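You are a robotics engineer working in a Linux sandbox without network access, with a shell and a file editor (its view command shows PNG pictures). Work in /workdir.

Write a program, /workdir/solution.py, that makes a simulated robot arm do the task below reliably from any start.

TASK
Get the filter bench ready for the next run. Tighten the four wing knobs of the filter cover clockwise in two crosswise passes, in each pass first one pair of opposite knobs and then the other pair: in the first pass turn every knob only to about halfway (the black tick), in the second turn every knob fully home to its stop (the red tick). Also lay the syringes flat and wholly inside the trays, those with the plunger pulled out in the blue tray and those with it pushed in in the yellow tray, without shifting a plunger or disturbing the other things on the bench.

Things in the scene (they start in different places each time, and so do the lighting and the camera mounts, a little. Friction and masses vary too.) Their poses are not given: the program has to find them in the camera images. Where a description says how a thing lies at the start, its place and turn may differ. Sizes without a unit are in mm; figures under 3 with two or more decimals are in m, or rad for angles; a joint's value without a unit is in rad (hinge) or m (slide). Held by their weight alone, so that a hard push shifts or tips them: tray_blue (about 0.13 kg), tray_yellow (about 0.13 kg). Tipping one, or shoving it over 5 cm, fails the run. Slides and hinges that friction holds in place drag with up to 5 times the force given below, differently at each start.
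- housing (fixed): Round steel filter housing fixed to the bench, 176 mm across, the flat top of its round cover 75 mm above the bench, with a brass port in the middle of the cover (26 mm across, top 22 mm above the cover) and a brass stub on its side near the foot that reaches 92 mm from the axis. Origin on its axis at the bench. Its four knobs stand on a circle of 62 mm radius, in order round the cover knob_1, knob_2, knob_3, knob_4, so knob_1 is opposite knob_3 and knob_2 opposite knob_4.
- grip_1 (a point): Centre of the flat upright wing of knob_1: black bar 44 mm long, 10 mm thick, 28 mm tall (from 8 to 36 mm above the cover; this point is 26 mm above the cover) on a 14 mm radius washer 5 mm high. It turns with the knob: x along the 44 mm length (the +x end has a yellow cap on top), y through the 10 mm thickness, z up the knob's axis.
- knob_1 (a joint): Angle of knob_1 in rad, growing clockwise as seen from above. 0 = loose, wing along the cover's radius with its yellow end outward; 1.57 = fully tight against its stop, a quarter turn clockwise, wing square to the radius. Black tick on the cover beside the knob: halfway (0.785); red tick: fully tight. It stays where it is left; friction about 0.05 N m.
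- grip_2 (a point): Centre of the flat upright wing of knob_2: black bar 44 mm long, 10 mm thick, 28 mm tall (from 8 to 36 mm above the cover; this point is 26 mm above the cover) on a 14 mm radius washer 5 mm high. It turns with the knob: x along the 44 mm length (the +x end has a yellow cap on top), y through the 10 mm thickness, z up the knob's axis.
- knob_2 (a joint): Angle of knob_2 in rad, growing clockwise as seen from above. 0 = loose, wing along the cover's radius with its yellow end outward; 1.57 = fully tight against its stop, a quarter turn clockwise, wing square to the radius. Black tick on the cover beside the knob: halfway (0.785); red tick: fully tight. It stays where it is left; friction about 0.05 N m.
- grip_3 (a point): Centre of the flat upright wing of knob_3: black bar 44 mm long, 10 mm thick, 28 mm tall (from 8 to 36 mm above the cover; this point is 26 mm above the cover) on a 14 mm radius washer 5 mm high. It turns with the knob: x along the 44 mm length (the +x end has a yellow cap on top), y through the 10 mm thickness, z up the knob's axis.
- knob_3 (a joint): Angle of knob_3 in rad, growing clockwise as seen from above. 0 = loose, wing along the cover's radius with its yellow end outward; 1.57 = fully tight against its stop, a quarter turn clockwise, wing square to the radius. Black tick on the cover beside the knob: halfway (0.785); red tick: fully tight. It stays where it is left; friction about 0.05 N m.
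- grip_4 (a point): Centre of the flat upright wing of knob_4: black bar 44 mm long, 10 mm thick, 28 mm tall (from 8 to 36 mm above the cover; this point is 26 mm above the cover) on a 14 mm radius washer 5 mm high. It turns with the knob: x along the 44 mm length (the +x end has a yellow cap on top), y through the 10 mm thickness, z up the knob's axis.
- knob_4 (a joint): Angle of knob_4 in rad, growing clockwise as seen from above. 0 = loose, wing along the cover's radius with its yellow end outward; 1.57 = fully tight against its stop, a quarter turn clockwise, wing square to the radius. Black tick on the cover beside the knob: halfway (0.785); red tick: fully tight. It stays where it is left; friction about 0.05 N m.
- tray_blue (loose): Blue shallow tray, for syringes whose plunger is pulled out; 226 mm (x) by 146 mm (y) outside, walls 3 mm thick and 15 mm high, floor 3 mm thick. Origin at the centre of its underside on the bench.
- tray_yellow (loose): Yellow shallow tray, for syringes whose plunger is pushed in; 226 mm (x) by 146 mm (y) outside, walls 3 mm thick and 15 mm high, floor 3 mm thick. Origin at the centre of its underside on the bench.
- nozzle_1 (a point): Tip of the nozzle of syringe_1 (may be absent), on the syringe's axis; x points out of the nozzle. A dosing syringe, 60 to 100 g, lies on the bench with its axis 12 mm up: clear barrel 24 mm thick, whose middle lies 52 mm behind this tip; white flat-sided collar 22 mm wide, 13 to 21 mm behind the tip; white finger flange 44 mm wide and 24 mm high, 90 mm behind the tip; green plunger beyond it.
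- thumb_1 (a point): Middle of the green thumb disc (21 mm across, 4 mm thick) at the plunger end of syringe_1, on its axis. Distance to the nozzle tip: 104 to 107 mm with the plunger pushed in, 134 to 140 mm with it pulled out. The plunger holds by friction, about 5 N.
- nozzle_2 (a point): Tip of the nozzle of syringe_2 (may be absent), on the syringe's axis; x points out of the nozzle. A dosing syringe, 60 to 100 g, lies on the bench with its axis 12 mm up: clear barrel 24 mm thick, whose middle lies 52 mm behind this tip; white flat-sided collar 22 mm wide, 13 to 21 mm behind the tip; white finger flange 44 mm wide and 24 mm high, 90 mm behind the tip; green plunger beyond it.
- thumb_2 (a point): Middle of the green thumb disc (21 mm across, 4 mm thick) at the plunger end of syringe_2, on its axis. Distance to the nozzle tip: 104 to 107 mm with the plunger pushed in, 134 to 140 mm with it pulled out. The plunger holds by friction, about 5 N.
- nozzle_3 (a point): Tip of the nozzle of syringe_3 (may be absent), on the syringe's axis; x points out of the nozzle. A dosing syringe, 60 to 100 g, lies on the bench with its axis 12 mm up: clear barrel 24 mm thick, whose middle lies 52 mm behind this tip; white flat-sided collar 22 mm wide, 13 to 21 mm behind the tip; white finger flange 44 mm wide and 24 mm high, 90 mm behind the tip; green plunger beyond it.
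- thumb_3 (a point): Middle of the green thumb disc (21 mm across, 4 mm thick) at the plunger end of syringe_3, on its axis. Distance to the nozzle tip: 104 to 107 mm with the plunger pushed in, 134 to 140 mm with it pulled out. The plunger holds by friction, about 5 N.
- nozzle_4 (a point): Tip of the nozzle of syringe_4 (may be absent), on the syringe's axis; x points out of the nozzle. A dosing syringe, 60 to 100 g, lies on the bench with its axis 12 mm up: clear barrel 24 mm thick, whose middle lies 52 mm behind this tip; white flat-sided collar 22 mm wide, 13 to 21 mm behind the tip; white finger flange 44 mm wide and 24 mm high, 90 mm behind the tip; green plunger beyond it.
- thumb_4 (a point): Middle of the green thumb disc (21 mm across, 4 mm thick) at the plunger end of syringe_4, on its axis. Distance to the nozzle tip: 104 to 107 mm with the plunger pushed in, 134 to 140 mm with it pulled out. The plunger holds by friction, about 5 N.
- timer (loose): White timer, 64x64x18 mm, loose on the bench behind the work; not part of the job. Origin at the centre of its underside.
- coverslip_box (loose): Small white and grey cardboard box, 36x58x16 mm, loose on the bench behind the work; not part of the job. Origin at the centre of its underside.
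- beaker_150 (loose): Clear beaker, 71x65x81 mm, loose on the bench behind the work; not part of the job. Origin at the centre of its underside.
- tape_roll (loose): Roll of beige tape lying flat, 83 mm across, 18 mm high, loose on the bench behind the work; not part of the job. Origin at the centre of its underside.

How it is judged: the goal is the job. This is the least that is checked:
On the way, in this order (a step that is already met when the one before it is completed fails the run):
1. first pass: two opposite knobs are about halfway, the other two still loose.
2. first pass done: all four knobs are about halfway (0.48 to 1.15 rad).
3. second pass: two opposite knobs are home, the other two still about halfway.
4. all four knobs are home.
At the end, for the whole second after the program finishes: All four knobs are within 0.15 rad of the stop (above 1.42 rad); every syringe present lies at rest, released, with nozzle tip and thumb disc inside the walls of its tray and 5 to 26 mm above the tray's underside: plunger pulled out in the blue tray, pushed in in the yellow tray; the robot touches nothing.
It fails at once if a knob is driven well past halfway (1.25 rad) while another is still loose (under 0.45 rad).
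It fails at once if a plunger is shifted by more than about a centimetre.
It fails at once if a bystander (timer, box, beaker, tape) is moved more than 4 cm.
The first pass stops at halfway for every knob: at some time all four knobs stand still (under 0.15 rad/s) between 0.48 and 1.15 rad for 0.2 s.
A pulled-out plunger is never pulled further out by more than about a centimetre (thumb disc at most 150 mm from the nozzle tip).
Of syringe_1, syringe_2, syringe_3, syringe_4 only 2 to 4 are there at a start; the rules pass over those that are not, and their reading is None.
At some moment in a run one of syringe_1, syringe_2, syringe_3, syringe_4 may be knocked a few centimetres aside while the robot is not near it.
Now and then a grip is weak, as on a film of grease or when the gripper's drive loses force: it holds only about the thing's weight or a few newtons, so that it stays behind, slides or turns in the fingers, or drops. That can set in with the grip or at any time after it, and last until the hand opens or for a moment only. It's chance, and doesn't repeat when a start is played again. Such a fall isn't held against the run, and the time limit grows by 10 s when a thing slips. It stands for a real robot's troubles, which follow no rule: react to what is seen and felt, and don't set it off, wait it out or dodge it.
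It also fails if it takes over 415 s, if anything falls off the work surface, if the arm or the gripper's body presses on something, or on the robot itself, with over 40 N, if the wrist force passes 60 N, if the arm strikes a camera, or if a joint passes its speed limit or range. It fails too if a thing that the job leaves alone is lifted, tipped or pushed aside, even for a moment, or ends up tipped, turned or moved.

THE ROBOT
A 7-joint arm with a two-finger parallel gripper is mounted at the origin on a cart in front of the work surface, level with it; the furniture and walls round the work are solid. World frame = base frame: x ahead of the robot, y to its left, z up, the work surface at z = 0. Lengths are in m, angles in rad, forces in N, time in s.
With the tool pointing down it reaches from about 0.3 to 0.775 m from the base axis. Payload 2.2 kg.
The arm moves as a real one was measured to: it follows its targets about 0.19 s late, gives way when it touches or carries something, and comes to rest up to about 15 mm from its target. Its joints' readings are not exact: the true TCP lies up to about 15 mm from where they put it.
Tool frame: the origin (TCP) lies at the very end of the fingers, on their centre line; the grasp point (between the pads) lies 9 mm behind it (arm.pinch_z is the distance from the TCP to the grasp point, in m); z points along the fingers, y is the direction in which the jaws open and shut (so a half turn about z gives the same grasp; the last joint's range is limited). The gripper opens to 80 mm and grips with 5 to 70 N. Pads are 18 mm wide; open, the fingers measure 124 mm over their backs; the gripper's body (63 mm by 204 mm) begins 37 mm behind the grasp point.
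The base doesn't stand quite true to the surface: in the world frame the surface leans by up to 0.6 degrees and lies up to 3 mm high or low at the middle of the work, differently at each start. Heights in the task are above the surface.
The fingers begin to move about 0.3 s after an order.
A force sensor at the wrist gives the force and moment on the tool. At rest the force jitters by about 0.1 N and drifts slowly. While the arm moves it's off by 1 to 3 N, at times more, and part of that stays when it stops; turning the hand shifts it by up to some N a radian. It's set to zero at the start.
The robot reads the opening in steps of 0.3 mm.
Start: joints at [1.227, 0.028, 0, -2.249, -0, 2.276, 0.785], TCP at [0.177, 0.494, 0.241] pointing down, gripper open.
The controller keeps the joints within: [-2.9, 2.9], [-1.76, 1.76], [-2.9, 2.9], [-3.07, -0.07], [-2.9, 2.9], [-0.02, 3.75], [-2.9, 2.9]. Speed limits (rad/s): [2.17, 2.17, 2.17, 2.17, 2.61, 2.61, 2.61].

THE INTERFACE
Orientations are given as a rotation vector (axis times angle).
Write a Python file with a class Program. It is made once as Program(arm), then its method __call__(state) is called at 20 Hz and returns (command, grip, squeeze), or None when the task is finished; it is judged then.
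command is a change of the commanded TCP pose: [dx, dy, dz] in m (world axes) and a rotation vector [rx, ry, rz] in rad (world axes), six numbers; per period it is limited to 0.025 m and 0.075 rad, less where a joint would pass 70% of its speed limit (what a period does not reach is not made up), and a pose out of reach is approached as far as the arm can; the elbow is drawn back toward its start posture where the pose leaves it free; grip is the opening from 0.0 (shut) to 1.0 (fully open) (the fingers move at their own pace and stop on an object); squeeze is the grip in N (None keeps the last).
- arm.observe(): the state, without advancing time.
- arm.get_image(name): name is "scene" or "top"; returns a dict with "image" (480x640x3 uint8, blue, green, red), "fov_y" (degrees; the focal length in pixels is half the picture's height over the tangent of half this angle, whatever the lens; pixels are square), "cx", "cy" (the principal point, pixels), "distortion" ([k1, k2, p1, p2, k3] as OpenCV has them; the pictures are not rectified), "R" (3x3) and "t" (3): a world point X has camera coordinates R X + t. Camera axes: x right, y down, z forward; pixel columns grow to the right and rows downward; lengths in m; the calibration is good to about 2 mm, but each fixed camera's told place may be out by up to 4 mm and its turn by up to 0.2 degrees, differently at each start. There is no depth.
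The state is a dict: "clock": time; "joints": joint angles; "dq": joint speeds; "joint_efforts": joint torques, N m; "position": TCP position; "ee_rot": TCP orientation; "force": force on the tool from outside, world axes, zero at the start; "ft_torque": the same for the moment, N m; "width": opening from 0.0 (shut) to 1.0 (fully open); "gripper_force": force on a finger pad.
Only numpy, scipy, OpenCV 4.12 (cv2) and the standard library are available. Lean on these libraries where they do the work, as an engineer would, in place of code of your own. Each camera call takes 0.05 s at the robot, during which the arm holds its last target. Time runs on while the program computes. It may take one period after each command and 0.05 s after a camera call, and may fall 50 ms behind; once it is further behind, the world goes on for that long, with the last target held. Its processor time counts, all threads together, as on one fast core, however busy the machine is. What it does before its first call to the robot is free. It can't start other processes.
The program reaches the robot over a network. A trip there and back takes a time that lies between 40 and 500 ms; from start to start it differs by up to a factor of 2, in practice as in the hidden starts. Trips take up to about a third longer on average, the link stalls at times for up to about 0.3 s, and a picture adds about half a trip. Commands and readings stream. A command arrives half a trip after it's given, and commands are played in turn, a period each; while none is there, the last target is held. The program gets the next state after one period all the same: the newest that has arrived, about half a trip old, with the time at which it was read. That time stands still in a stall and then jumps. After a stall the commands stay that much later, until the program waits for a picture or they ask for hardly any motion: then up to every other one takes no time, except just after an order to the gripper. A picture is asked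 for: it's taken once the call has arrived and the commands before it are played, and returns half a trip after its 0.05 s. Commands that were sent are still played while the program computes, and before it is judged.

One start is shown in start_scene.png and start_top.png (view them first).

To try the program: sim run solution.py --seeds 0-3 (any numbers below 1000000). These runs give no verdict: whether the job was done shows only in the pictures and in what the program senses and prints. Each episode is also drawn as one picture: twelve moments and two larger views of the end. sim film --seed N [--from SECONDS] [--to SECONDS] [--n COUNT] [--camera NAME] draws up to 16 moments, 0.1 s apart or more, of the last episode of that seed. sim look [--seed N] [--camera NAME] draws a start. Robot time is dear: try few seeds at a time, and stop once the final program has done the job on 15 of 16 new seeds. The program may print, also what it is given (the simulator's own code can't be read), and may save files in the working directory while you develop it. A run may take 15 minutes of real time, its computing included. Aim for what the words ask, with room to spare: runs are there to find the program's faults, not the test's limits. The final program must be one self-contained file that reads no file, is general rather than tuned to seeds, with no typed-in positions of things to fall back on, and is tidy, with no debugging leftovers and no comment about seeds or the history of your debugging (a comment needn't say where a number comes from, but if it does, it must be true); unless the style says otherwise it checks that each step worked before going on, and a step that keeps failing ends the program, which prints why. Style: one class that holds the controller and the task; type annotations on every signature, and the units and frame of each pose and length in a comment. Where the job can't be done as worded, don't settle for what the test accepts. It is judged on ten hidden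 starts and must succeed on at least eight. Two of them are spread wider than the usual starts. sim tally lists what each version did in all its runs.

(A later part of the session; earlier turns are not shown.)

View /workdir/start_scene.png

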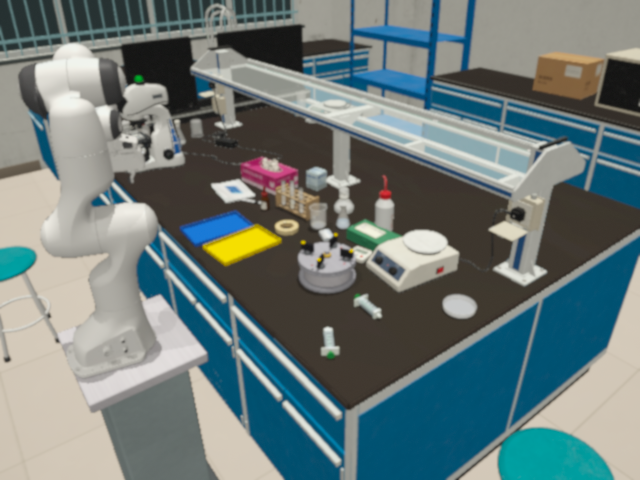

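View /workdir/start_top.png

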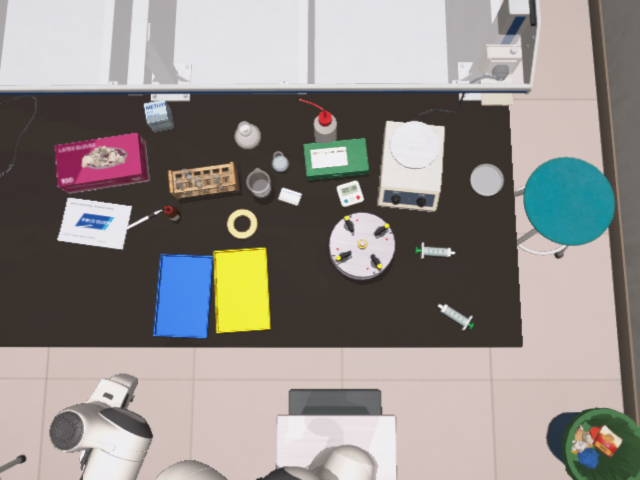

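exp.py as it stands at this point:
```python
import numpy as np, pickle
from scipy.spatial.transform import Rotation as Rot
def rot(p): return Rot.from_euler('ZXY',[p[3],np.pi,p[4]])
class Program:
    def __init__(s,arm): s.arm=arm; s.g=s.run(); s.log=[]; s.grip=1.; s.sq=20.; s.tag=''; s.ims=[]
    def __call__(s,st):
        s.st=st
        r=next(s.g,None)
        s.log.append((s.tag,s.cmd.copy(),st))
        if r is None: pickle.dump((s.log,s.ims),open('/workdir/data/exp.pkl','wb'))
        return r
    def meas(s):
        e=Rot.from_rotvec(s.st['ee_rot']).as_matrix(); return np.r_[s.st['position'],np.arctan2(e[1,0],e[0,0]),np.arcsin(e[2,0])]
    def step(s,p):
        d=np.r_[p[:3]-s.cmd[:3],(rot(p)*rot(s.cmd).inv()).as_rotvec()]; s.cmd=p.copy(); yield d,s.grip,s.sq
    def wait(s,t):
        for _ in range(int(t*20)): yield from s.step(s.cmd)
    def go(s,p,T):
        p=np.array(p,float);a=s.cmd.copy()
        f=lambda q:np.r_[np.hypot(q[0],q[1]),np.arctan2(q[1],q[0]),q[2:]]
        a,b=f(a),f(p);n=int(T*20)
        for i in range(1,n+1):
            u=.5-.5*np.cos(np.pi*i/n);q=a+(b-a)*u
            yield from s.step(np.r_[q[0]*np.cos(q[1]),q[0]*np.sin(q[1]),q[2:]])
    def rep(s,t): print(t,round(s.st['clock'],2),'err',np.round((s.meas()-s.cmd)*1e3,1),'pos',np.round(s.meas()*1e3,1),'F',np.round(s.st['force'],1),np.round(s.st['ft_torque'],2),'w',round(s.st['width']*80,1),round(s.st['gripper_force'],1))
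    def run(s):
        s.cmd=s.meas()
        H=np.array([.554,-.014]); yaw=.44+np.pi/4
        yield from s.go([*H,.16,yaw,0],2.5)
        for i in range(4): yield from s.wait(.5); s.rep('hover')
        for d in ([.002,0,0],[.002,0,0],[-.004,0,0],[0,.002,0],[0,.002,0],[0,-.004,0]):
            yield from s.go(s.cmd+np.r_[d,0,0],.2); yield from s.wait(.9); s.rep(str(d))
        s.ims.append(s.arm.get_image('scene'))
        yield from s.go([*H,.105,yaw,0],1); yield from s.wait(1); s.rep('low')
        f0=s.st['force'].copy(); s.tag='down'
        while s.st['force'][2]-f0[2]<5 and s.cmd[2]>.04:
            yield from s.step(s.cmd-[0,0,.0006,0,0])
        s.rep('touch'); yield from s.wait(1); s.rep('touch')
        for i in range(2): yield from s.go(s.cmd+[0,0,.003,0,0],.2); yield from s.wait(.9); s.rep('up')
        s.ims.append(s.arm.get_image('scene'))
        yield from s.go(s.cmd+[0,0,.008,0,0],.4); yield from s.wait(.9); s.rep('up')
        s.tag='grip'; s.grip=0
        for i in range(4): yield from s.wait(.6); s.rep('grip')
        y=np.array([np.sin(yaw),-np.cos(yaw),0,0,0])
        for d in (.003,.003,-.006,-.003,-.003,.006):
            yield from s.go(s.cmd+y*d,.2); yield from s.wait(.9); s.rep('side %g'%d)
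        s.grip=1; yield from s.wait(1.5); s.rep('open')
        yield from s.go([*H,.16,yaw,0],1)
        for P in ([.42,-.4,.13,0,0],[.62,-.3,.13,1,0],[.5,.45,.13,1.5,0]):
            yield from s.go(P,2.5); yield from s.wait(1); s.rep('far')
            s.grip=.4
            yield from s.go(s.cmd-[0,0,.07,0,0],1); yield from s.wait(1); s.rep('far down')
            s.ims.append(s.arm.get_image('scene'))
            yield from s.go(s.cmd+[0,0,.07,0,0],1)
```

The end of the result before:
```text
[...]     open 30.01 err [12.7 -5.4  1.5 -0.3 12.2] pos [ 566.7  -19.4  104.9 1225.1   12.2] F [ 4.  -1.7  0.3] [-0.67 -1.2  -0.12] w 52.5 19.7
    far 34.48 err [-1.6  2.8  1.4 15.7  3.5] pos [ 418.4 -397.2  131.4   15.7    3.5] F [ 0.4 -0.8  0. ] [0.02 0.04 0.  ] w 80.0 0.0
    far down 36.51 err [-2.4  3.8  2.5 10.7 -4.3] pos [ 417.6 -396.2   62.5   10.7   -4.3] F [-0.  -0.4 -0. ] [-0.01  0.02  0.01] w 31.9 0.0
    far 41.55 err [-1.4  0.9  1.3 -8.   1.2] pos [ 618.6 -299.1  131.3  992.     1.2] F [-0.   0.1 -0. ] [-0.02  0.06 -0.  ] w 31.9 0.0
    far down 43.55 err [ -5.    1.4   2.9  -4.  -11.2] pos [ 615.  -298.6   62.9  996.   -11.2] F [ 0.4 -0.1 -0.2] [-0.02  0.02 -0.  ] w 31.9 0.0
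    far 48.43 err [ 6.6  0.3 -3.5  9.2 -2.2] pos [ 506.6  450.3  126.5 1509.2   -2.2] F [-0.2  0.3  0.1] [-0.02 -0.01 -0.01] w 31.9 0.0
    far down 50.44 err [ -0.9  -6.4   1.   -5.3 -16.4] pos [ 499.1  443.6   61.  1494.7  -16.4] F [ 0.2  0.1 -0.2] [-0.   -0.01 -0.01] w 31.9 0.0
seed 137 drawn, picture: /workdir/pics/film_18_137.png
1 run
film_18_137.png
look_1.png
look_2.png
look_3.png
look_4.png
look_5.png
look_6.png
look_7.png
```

```bash
cd /workdir; cat > pl.py <<'E'
import pickle,numpy as np,cv2
import matplotlib; matplotlib.use('Agg'); import matplotlib.pyplot as P
log,ims=pickle.load(open('data/exp.pkl','rb'))
t=np.array([l[2]['clock'] for l in log]);c=np.array([l[1] for l in log]);p=np.array([l[2]['position'] for l in log]);F=np.array([l[2]['force'] for l in log])
f,a=P.subplots(4,1,figsize=(16,12))
a[0].plot(t,(p-c[:,:3])*1e3);a[0].set_ylim(-25,25);a[1].plot(t,F);a[2].plot(t,[l[2]['ft_torque'] for l in log]);a[3].plot(t,[l[2]['width']*80 for l in log]);a[3].plot(t,[l[2]['gripper_force'] for l in log])
for x in a:x.grid()
P.savefig('m.png')
cv2.imwrite('m2.png',np.hstack([cv2.resize(ims[0]['image'][140:300,250:410],None,fx=5,fy=5,interpolation=2),cv2.resize(ims[2]['image'][220:380,260:420],None,fx=5,fy=5,interpolation=2)]))
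E
python3 pl.py
```

View /workdir/pics/film_18_137.png

View /workdir/m.png

View /workdir/m2.png

```text
Traceback (most recent call last):
  File "/workdir/pl.py", line 2, in <module>
    import matplotlib; matplotlib.use('Agg'); import matplotlib.pyplot as P
    ^^^^^^^^^^^^^^^^^
ModuleNotFoundError: No module named 'matplotlib'
```

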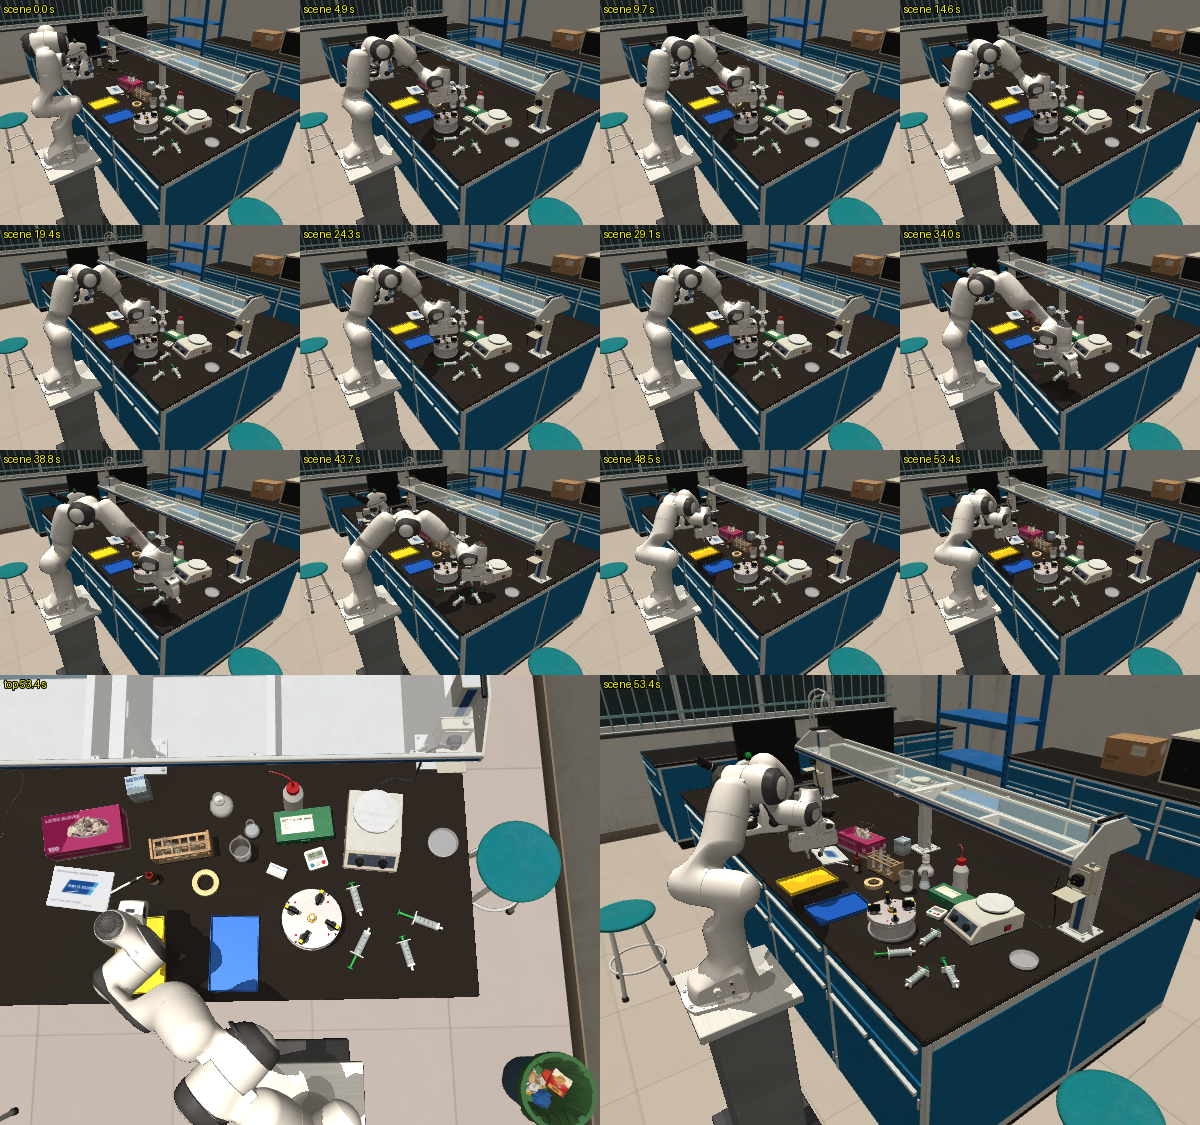

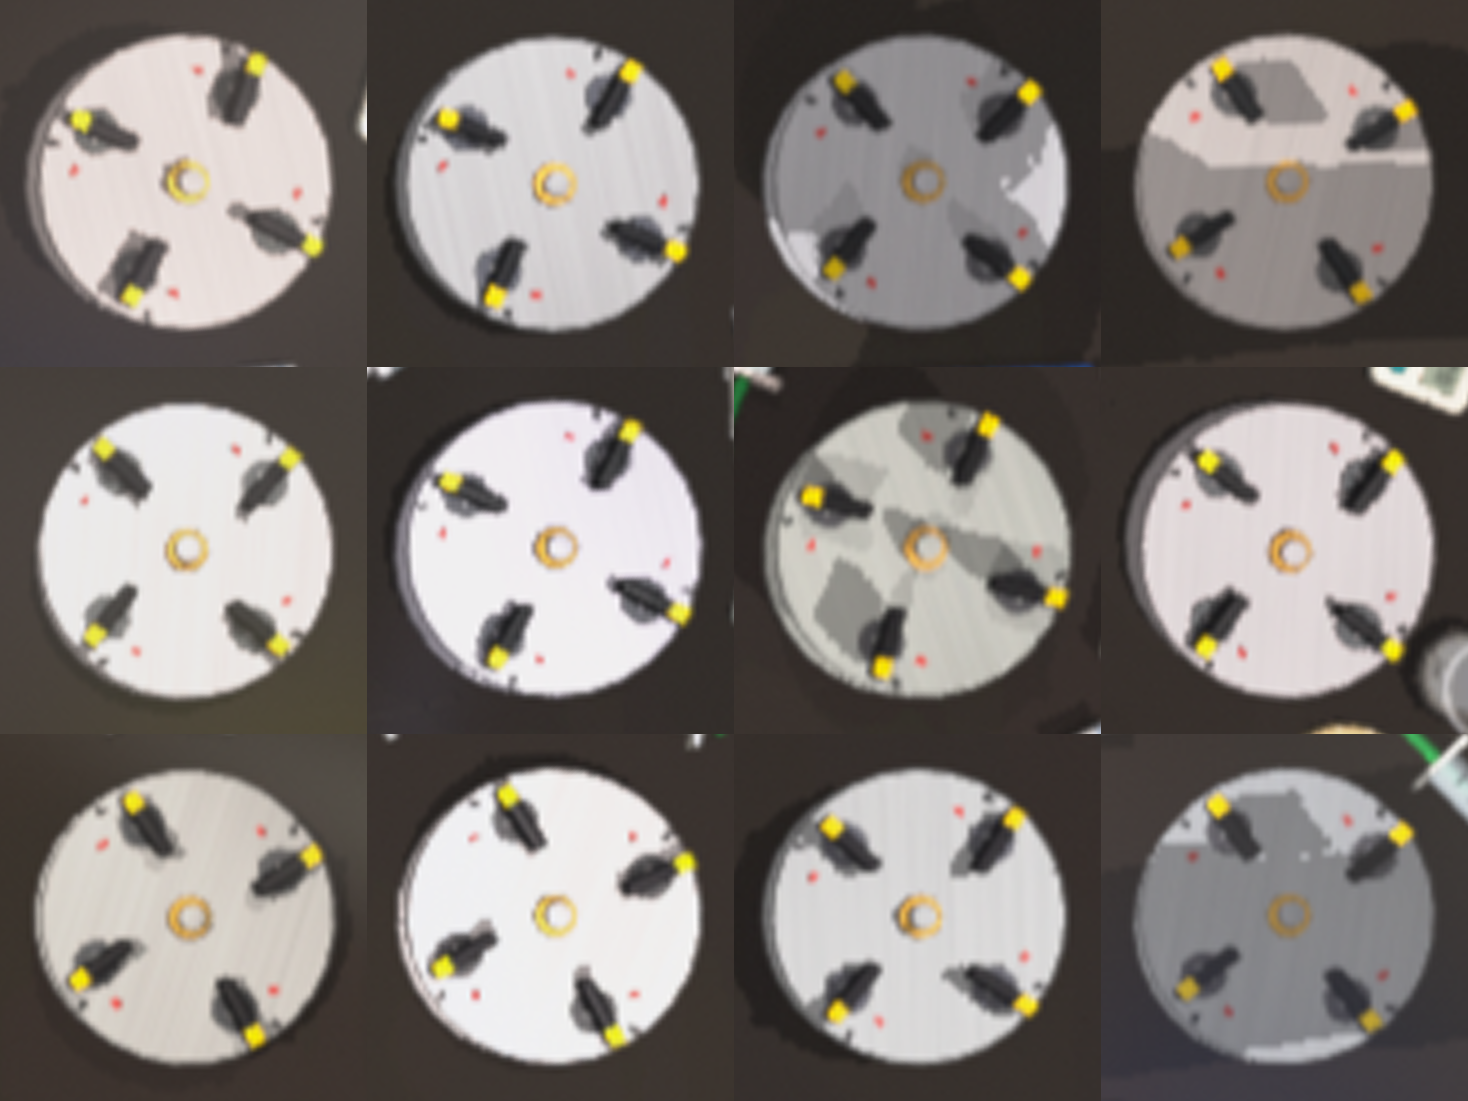

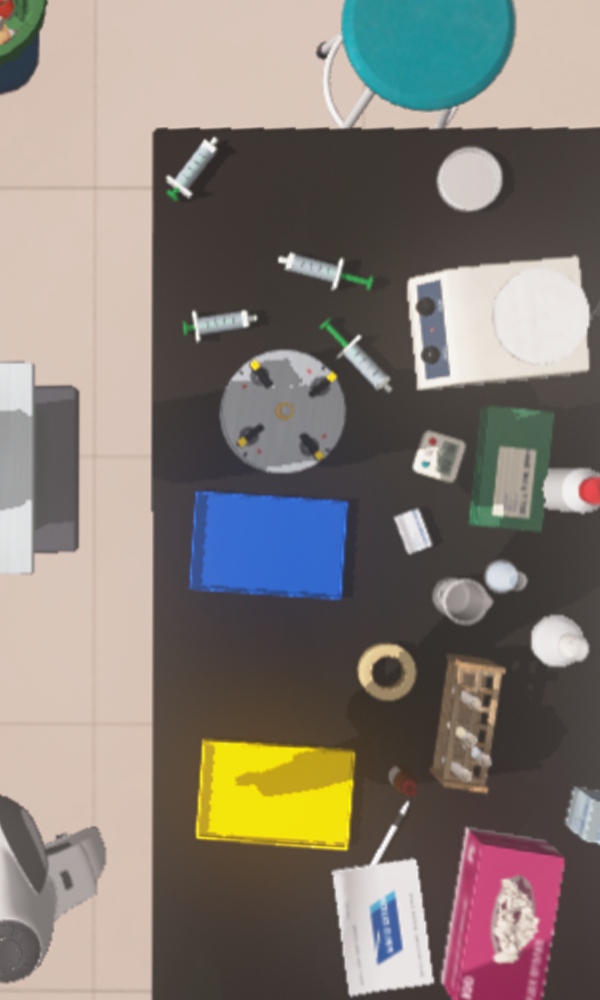

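```bash
cd /workdir; cat > pl.py <<'E'
import pickle,numpy as np,cv2
np.set_printoptions(suppress=True,precision=1,linewidth=200)
log,ims=pickle.load(open('data/exp.pkl','rb'))
for i,(tag,c,s) in enumerate(log):
    t=s['clock']
    if (i%2==0 and (11<t<15.2 or 19.3<t<21.2 or 28.4<t<31.5 or 34.4<t<36.6 or 41.5<t<43.6 or 48.4<t<51.5)): print('%.2f'%t,c[:3]*1e3,s['position']*1e3,s['force'],np.round(s['width']*80,1),np.round(s['gripper_force'],1))
cv2.imwrite('m2.png',np.hstack([cv2.resize(ims[0]['image'][140:300,250:410],None,fx=5,fy=5,interpolation=2),cv2.resize(ims[2]['image'][220:380,260:420],None,fx=5,fy=5,interpolation=2)]))
E
python3 pl.py
```

View /workdir/m2.png

```text
11.01 [554.  -14.  159.7] [553.2 -13.6 161.6] [0.  0.2 0.2] 80.0 0.0
11.43 [554. -14. 157.] [553.2 -13.4 161.6] [0.1 0.3 0.3] 80.0 0.0
11.55 [554.  -14.  151.9] [553.2 -13.4 161.6] [0.1 0.3 0.2] 80.0 0.0
11.65 [554. -14. 145.] [553.2 -13.4 161.6] [0.  0.2 0.3] 80.0 0.0
11.74 [554.  -14.  136.8] [553.2 -13.4 161.5] [0.2 0.3 0.2] 80.0 0.0
11.82 [554.  -14.  128.2] [553.1 -13.4 161. ] [-0.2  0.6  0.6] 80.0 0.0
11.93 [554. -14. 120.] [553.3 -13.5 158.3] [0.1 0.1 0.8] 80.0 0.0
12.05 [554.  -14.  113.1] [553.7 -13.6 151.8] [-0.1  0.3  0.3] 80.0 0.0
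12.13 [554. -14. 108.] [553.6 -13.7 145.2] [-0.1  0.3  0.6] 80.0 0.0
12.24 [554.  -14.  105.3] [553.4 -13.8 135.6] [-0.  -0.1  0.8] 80.0 0.0
12.35 [554. -14. 105.] [553.3 -13.9 126.1] [ 0.5 -0.1  0.9] 80.0 0.0
12.44 [554. -14. 105.] [553.3 -13.9 119. ] [ 0.1  0.  -0.4] 80.0 0.0
12.55 [554. -14. 105.] [553.1 -13.9 112.3] [-2.1 -0.5 27. ] 80.0 17.0
12.64 [554. -14. 105.] [553.8 -13.9 112.8] [-1.5  0.   6.3] 80.0 3.6
12.72 [554. -14. 105.] [553.8 -13.9 112.8] [-1.6  0.   5.4] 80.0 2.9
12.82 [554. -14. 105.] [553.8 -14.  112.8] [-1.7 -0.1  5.8] 80.0 3.2
12.93 [554. -14. 105.] [553.8 -13.9 112.8] [-1.6  0.   5.7] 80.0 3.1
13.04 [554. -14. 105.] [553.8 -13.9 112.8] [-1.5 -0.2  5.3] 80.0 3.0
13.15 [554. -14. 105.] [553.8 -14.  112.7] [-1.8 -0.1  5.4] 80.0 3.0
13.25 [554. -14. 105.] [553.8 -14.  112.8] [-1.7 -0.1  5.7] 80.0 3.0
13.35 [554.  -14.  104.4] [553.8 -14.  112.8] [-1.6  0.1  5.5] 80.0 3.0
13.45 [554.  -14.  103.2] [553.8 -14.  112.7] [-1.5  0.   5.5] 80.0 3.0
13.55 [554. -14. 102.] [553.8 -14.  112.7] [-1.6 -0.   5.4] 80.0 3.0
13.65 [554.  -14.  100.8] [553.8 -14.  112.7] [-1.7 -0.   5.6] 80.0 3.0
13.73 [554.  -14.   99.6] [553.8 -14.  112.7] [-1.7 -0.1  5.4] 80.0 3.0
13.82 [554.  -14.   98.4] [553.8 -14.  112.7] [-1.6 -0.   5.7] 80.0 3.0
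13.95 [554.  -14.   97.2] [553.8 -14.  112.7] [-1.7 -0.   5.5] 80.0 3.0
14.05 [554. -14.  96.] [553.8 -14.  112.7] [-1.8  0.   6.1] 80.0 3.3
14.15 [554.  -14.   94.8] [553.8 -14.  112.7] [-2.1  0.1  6.8] 80.0 3.6
14.25 [554.  -14.   93.6] [553.8 -14.  112.7] [-2.3  0.1  7.6] 80.0 4.0
14.34 [554.  -14.   92.4] [553.8 -14.  112.7] [-2.6  0.1  8.5] 80.0 4.4
14.45 [554.  -14.   91.2] [553.8 -14.  112.6] [-2.9 -0.2  9.2] 80.0 4.9
14.53 [554. -14.  90.] [553.8 -14.  112.6] [-3.1  0.2 10.4] 80.0 5.3
14.64 [554.  -14.   89.4] [553.8 -14.  112.6] [-3.6  0.1 11. ] 80.0 5.8
14.73 [554.  -14.   89.4] [553.8 -14.  112.6] [-3.7  0.1 12.1] 80.0 6.3
14.85 [554.  -14.   89.4] [553.8 -14.  112.6] [-4.2  0.1 12.9] 80.0 6.8
14.95 [554.  -14.   89.4] [553.8 -14.  112.5] [-4.   0.  13.3] 80.0 7.2
15.05 [554.  -14.   89.4] [553.8 -14.  112.5] [-4.2  0.  13.8] 80.0 7.2
15.15 [554.  -14.   89.4] [553.8 -14.  112.5] [-4.   0.  13.6] 80.0 7.2
19.31 [554.  -14.  103.4] [553.9 -13.9 112.7] [-3.6  0.2  8.8] 80.0 5.1
19.41 [554.  -14.  103.4] [553.9 -14.  112.7] [-3.5  0.1  9.1] 80.0 5.1
19.41 [554.  -14.  103.4] [553.9 -14.  112.7] [-3.5  0.1  9.1] 80.0 5.1
19.41 [554.  -14.  103.4] [553.9 -14.  112.7] [-3.5  0.1  9.1] 80.0 5.1
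19.70 [554.  -14.  103.4] [553.9 -13.9 112.7] [-3.4  0.   9. ] 80.0 5.1
19.75 [554.  -14.  103.4] [553.9 -13.9 112.7] [-3.5  0.1  9.2] 80.0 5.1
19.90 [554.  -14.  103.4] [553.9 -13.9 112.7] [-3.6  0.1  8.9] 80.0 5.1
20.00 [554.  -14.  103.4] [553.9 -13.9 112.7] [-3.5  0.1  8.8] 80.0 5.1
20.11 [554.  -14.  103.4] [553.9 -13.9 112.7] [-3.5  0.1  8.9] 80.0 5.1
20.20 [554.  -14.  103.4] [552.1 -13.1 112.6] [-10.5   0.7  11.5] 74.7 5.4
20.28 [554.  -14.  103.4] [548.7 -11.7 112.5] [-12.6   1.6  13.1] 66.9 6.3
20.40 [554.  -14.  103.4] [543.8  -9.8 112.4] [-13.1   2.4  12.9] 55.6 6.3
20.48 [554.  -14.  103.4] [542.9  -9.  112.5] [-10.9   3.   12. ] 47.3 5.8
20.61 [554.  -14.  103.4] [542.6  -8.2 112.7] [-10.2   3.1  11.5] 34.7 5.6
20.71 [554.  -14.  103.4] [542.6  -7.7 112.8] [-10.2   3.5  11.3] 24.9 5.4
20.80 [554.  -14.  103.4] [542.6  -7.7 112.8] [-8.1  3.   9.3] 15.6 4.5
20.91 [554.  -14.  103.4] [542.6  -7.7 112.8] [-5.7  2.4  6.6] 5.0 3.2
20.98 [554.  -14.  103.4] [543.1  -8.  112.9] [-2.8  1.4  3.2] 1.0 1.5
21.10 [554.  -14.  103.4] [545.9  -9.8 111.5] [ 0.2 -0.2  0.3] 0.5 0.0
28.41 [554.  -14.  103.4] [551.2 -13.7 102.9] [0.1 0.3 0.3] 0.5 0.0
28.50 [554.  -14.  103.4] [551.2 -13.7 102.9] [0.1 0.4 0.3] 0.5 0.0
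28.61 [554.  -14.  103.4] [551.2 -13.7 102.9] [0.2 0.3 0.3] 0.5 0.0
28.70 [554.  -14.  103.4] [551.2 -13.7 102.9] [0.1 0.3 0.2] 0.5 0.0
28.80 [554.  -14.  103.4] [551.2 -13.7 102.9] [0.2 0.3 0.2] 0.5 0.0
28.90 [554.  -14.  103.4] [551.2 -13.7 102.9] [0.  0.4 0.2] 0.5 0.0
29.01 [554.  -14.  103.4] [551.2 -13.7 102.9] [0.  0.3 0.2] 0.5 0.0
29.11 [554.  -14.  103.4] [551.2 -13.7 102.9] [0.1 0.1 0.4] 5.8 0.0
29.20 [554.  -14.  103.4] [551.2 -13.7 102.9] [0.1 0.3 0.3] 14.3 0.0
29.29 [554.  -14.  103.4] [553.6 -14.5 103.6] [ 6.4 -2.  -5. ] 23.4 3.1
29.40 [554.  -14.  103.4] [558.5 -16.3 104. ] [ 8.4 -2.6 -4.2] 34.2 4.3
29.49 [554.  -14.  103.4] [562.6 -17.9 104.3] [10.7 -3.2 -5.4] 43.2 5.5
29.57 [554.  -14.  103.4] [566.4 -19.3 104.7] [12.8 -4.7 -5.4] 51.5 6.6
29.71 [554.  -14.  103.4] [566.7 -19.4 104.9] [ 3.8 -1.8  0.6] 52.5 19.7
29.80 [554.  -14.  103.4] [566.7 -19.4 104.9] [ 3.9 -1.8  0.3] 52.5 19.7
29.91 [554.  -14.  103.4] [566.7 -19.4 104.9] [ 3.8 -1.6  0.3] 52.5 19.7
30.01 [554.  -14.  103.7] [566.7 -19.4 104.9] [ 4.  -1.7  0.3] 52.5 19.7
30.11 [554.  -14.  106.5] [566.7 -19.4 104.9] [ 4.  -1.8  0.4] 52.5 19.7
30.20 [554.  -14.  111.7] [566.7 -19.4 104.9] [ 3.8 -1.7  0.4] 52.5 19.7
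30.29 [554.  -14.  118.9] [566.7 -19.4 104.9] [ 3.7 -1.7  0.6] 52.5 19.7
30.41 [554.  -14.  127.3] [566.7 -19.4 104.9] [ 3.9 -1.8  0.5] 52.5 19.7
30.51 [554.  -14.  136.1] [566.7 -19.4 105. ] [ 4.4 -1.7 -2.1] 52.5 19.6
30.61 [554.  -14.  144.5] [566.8 -19.4 105.1] [ 5.3 -1.8 -5.8] 52.5 19.6
30.70 [554.  -14.  151.7] [566.8 -19.4 105.2] [  6.1  -2.  -10. ] 52.5 19.5
30.80 [554.  -14.  156.9] [566.8 -19.4 105.4] [  8.7  -2.1 -15.4] 52.8 19.4
30.90 [554.  -14.  159.7] [566.8 -19.4 105.6] [ 11.   -2.6 -23.1] 52.8 19.3
31.00 [554.  -14.4 160. ] [566.8 -19.4 105.9] [ 13.2  -3.3 -29. ] 53.1 19.2
31.10 [554.1 -17.6 159.7] [566.8 -19.4 106.2] [ 15.5  -3.8 -33.9] 53.1 19.3
31.20 [554.3 -24.  159.3] [566.8 -19.5 106.5] [ 15.3  -3.9 -34.7] 53.1 20.2
31.30 [554.4 -33.5 158.6] [566.7 -19.5 106.9] [ 15.6  -3.9 -36.8] 53.1 19.6
31.38 [554.3 -45.9 157.7] [566.7 -19.6 106.9] [ 15.5  -2.9 -36.5] 53.1 19.5
31.38 [553.8 -61.  156.6] [566.7 -19.6 106.9] [ 15.5  -2.9 -36.5] 53.1 19.5
34.48 [ 420.  -400.   129.6] [ 418.4 -397.2  131.4] [ 0.4 -0.8  0. ] 80.0 0.0
34.59 [ 420.  -400.   126.2] [ 418.6 -397.2  131.2] [ 0.3 -0.6  0. ] 80.0 0.0
34.71 [ 420.  -400.   119.7] [ 418.8 -397.1  131. ] [ 0.1 -0.5  0.2] 80.0 0.0
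34.81 [ 420.  -400.   110.9] [ 418.9 -397.1  130.9] [ 0.2 -0.7 -0. ] 80.0 0.0
34.91 [ 420.  -400.   100.5] [ 419.  -397.1  130.8] [ 0.4 -0.4  0.2] 80.0 0.0
35.01 [ 420.  -400.    89.5] [ 419.1 -397.   130.7] [ 0.5 -0.8  0.2] 80.0 0.0
35.10 [ 420.  -400.    79.1] [ 419.1 -396.9  130.4] [ 0.4 -0.6  0.2] 80.0 0.0
35.21 [ 420.  -400.    70.3] [ 418.8 -396.5  129. ] [ 0.4 -0.7  0.6] 79.7 0.0
35.28 [ 420.  -400.    63.8] [ 418.2 -395.9  126.3] [ 0.4 -1.2  0.7] 74.7 0.0
35.41 [ 420.  -400.    60.4] [ 417.8 -395.7  118.2] [-0.2 -0.2  0.5] 62.9 0.0
35.48 [ 420. -400.   60.] [ 417.7 -395.8  111.2] [-0.  -0.5  0.2] 55.3 0.0
35.59 [ 420. -400.   60.] [ 417.3 -395.7   99.1] [ 0.1 -0.1  0.3] 44.5 0.0
35.70 [ 420. -400.   60.] [ 416.6 -395.2   86.6] [-0.5 -0.4 -0.2] 34.4 0.0
35.81 [ 420. -400.   60.] [ 415.9 -394.7   75.5] [-0.1 -0.4  0.4] 32.2 0.0
35.90 [ 420. -400.   60.] [ 415.7 -394.5   68.3] [-0.1 -0.1 -0.6] 31.9 0.0
36.00 [ 420. -400.   60.] [ 415.9 -394.6   63.5] [ 0.3 -0.7 -0.4] 31.9 0.0
36.10 [ 420. -400.   60.] [ 416.3 -395.    61.8] [ 0.1 -0.5 -0.3] 31.9 0.0
36.19 [ 420. -400.   60.] [ 416.9 -395.5   61.9] [-0.1 -0.5  0. ] 31.9 0.0
36.31 [ 420. -400.   60.] [ 417.4 -396.    62.4] [ 0.  -0.6  0.4] 31.9 0.0
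36.38 [ 420. -400.   60.] [ 417.6 -396.2   62.5] [ 0.2 -0.4  0.3] 31.9 0.0
36.51 [ 420.  -400.    60.4] [ 417.6 -396.2   62.5] [-0.  -0.4 -0. ] 31.9 0.0
41.55 [ 620.  -300.   129.6] [ 618.6 -299.1  131.3] [-0.   0.1 -0. ] 31.9 0.0
41.65 [ 620.  -300.   126.2] [ 618.5 -299.3  131.2] [-0.   0.1 -0.2] 31.9 0.0
41.75 [ 620.  -300.   119.7] [ 618.5 -299.5  131.2] [-0.   0.2  0. ] 31.9 0.0
41.85 [ 620.  -300.   110.9] [ 618.4 -299.8  131.1] [ 0.1  0.3 -0.1] 31.9 0.0
41.95 [ 620.  -300.   100.5] [ 618.3 -300.   131. ] [-0.   0.2  0.1] 31.9 0.0
42.04 [ 620.  -300.    89.5] [ 618.1 -300.1  130.6] [ 0.4 -0.1  0.5] 31.9 0.0
42.12 [ 620.  -300.    79.1] [ 617.6 -300.   129.1] [0.3 0.3 0.4] 31.9 0.0
42.25 [ 620.  -300.    70.3] [ 616.  -299.2  123.2] [ 0.2  0.3 -0.2] 31.9 0.0
42.33 [ 620.  -300.    63.8] [ 614.5 -298.6  117.5] [ 0.  -0.6  0. ] 31.9 0.0
42.44 [ 620.  -300.    60.4] [ 613.2 -297.9  106.4] [-0.1  0.4  0.8] 31.9 0.0
42.55 [ 620. -300.   60.] [ 612.8 -297.7   94.4] [0.  0.4 0.5] 31.9 0.0
42.64 [ 620. -300.   60.] [ 612.6 -297.6   84.2] [ 0.5 -0.1 -0.2] 31.9 0.0
42.75 [ 620. -300.   60.] [ 612.5 -297.5   73.6] [ 0.1  0.4 -0.5] 31.9 0.0
42.85 [ 620. -300.   60.] [ 612.6 -297.6   66.5] [ 0.2  0.6 -0.3] 31.9 0.0
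42.94 [ 620. -300.   60.] [ 612.9 -297.7   62.7] [-0.2  0.2 -0.4] 31.9 0.0
43.02 [ 620. -300.   60.] [ 613.3 -297.9   61.6] [ 0.2 -0.1 -0.2] 31.9 0.0
43.12 [ 620. -300.   60.] [ 614.  -298.2   62. ] [0.1 0.2 0.1] 31.9 0.0
43.25 [ 620. -300.   60.] [ 614.8 -298.5   62.7] [0.1 0.1 0. ] 31.9 0.0
43.34 [ 620. -300.   60.] [ 615.  -298.6   62.9] [ 0.1  0.1 -0.1] 31.9 0.0
43.45 [ 620. -300.   60.] [ 615.  -298.6   62.9] [ 0.3  0.1 -0.1] 31.9 0.0
43.55 [ 620.  -300.    60.4] [ 615.  -298.6   62.9] [ 0.4 -0.1 -0.2] 31.9 0.0
48.43 [500.  450.  129.6] [506.6 450.3 126.5] [-0.2  0.3  0.1] 31.9 0.0
48.53 [500.  450.  126.2] [506.5 450.4 126.6] [-0.   0.2  0. ] 31.9 0.0
48.65 [500.  450.  119.7] [506.5 450.4 126.6] [-0.   0.5  0.3] 31.9 0.0
48.74 [500.  450.  110.9] [506.5 450.4 126.6] [-0.2  0.3  0.1] 31.9 0.0
48.81 [500.  450.  100.5] [506.5 450.4 126.6] [-0.1  0.3 -0.1] 31.9 0.0
48.93 [500.  450.   89.5] [506.4 450.2 126.4] [-0.1  0.2  0.1] 31.9 0.0
49.05 [500.  450.   79.1] [505.4 449.2 124.8] [0.1 0.8 0.1] 31.9 0.0
49.14 [500.  450.   70.3] [504.  447.8 122.1] [0.1 0.1 0.4] 31.9 0.0
49.25 [500.  450.   63.8] [502.7 446.6 116.2] [-0.  -0.1  0.5] 31.9 0.0
49.33 [500.  450.   60.4] [502.  446.  109.8] [-0.2  0.4  0.1] 31.9 0.0
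49.45 [500. 450.  60.] [501.3 445.4  96.3] [-0.4 -0.1  0.5] 31.9 0.0
49.54 [500. 450.  60.] [500.8 445.   85.7] [-0.2  0.2  0.4] 31.9 0.0
49.65 [500. 450.  60.] [500.2 444.4  74.4] [-0.4  0.7 -0.7] 31.9 0.0
49.74 [500. 450.  60.] [499.6 443.9  67.1] [ 0.1  0.2 -0.3] 31.9 0.0
49.85 [500. 450.  60.] [499.1 443.5  62.3] [-0.2  0.3 -0.8] 31.9 0.0
49.92 [500. 450.  60.] [499.  443.4  61.2] [-0.1  0.  -0.5] 31.9 0.0
50.05 [500. 450.  60.] [499.1 443.6  61.2] [0.2 0.4 0. ] 31.9 0.0
50.11 [500. 450.  60.] [499.1 443.6  61.2] [-0.1  0.2  0.2] 31.9 0.0
50.24 [500. 450.  60.] [499.1 443.7  61.1] [-0.1  0.2  0. ] 31.9 0.0
50.33 [500. 450.  60.] [499.  443.7  61.1] [ 0.1  0.3 -0.1] 31.9 0.0
50.44 [500.  450.   60.4] [499.1 443.6  61. ] [ 0.2  0.1 -0.2] 31.9 0.0
50.93 [500.  450.   63.8] [499.  443.7  60.9] [ 0.   0.3 -0. ] 31.9 0.0
51.05 [500.  450.   70.3] [499.  443.7  60.8] [-0.   0.2  0.2] 31.9 0.0
51.16 [500.  450.   79.1] [499.  443.7  60.9] [0.2 0.  0.2] 31.9 0.0
51.25 [500.  450.   89.5] [499.3 443.8  61.1] [-0.3  0.3 -0.2] 31.9 0.0
51.33 [500.  450.  100.5] [499.9 444.4  61.9] [-0.2  0.4 -0.3] 31.9 0.0
51.45 [500.  450.  110.9] [501.5 445.9  65.2] [ 0.   0.6 -0.8] 31.9 0.0
```

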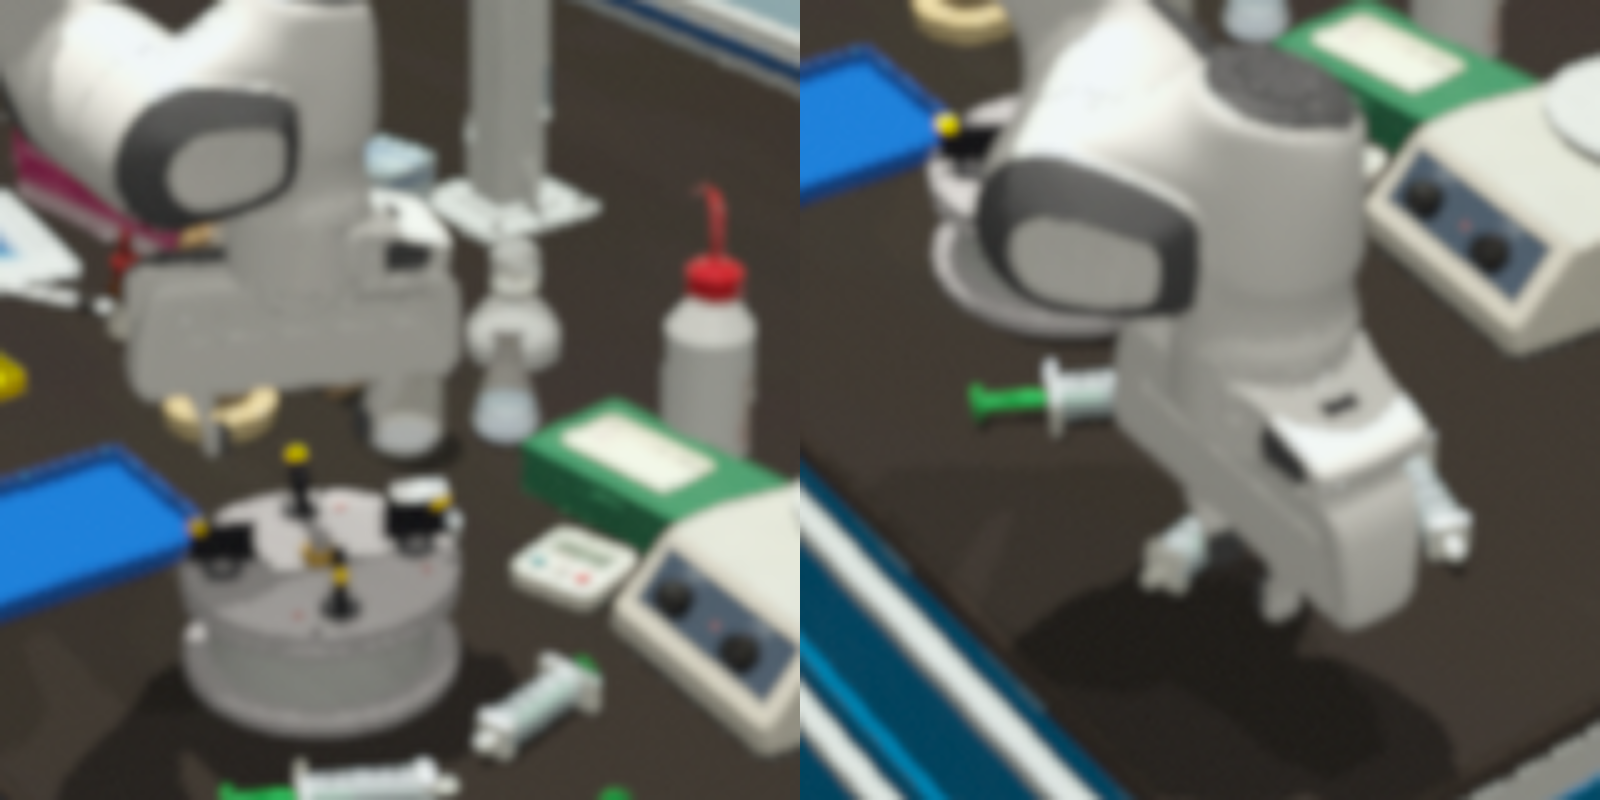

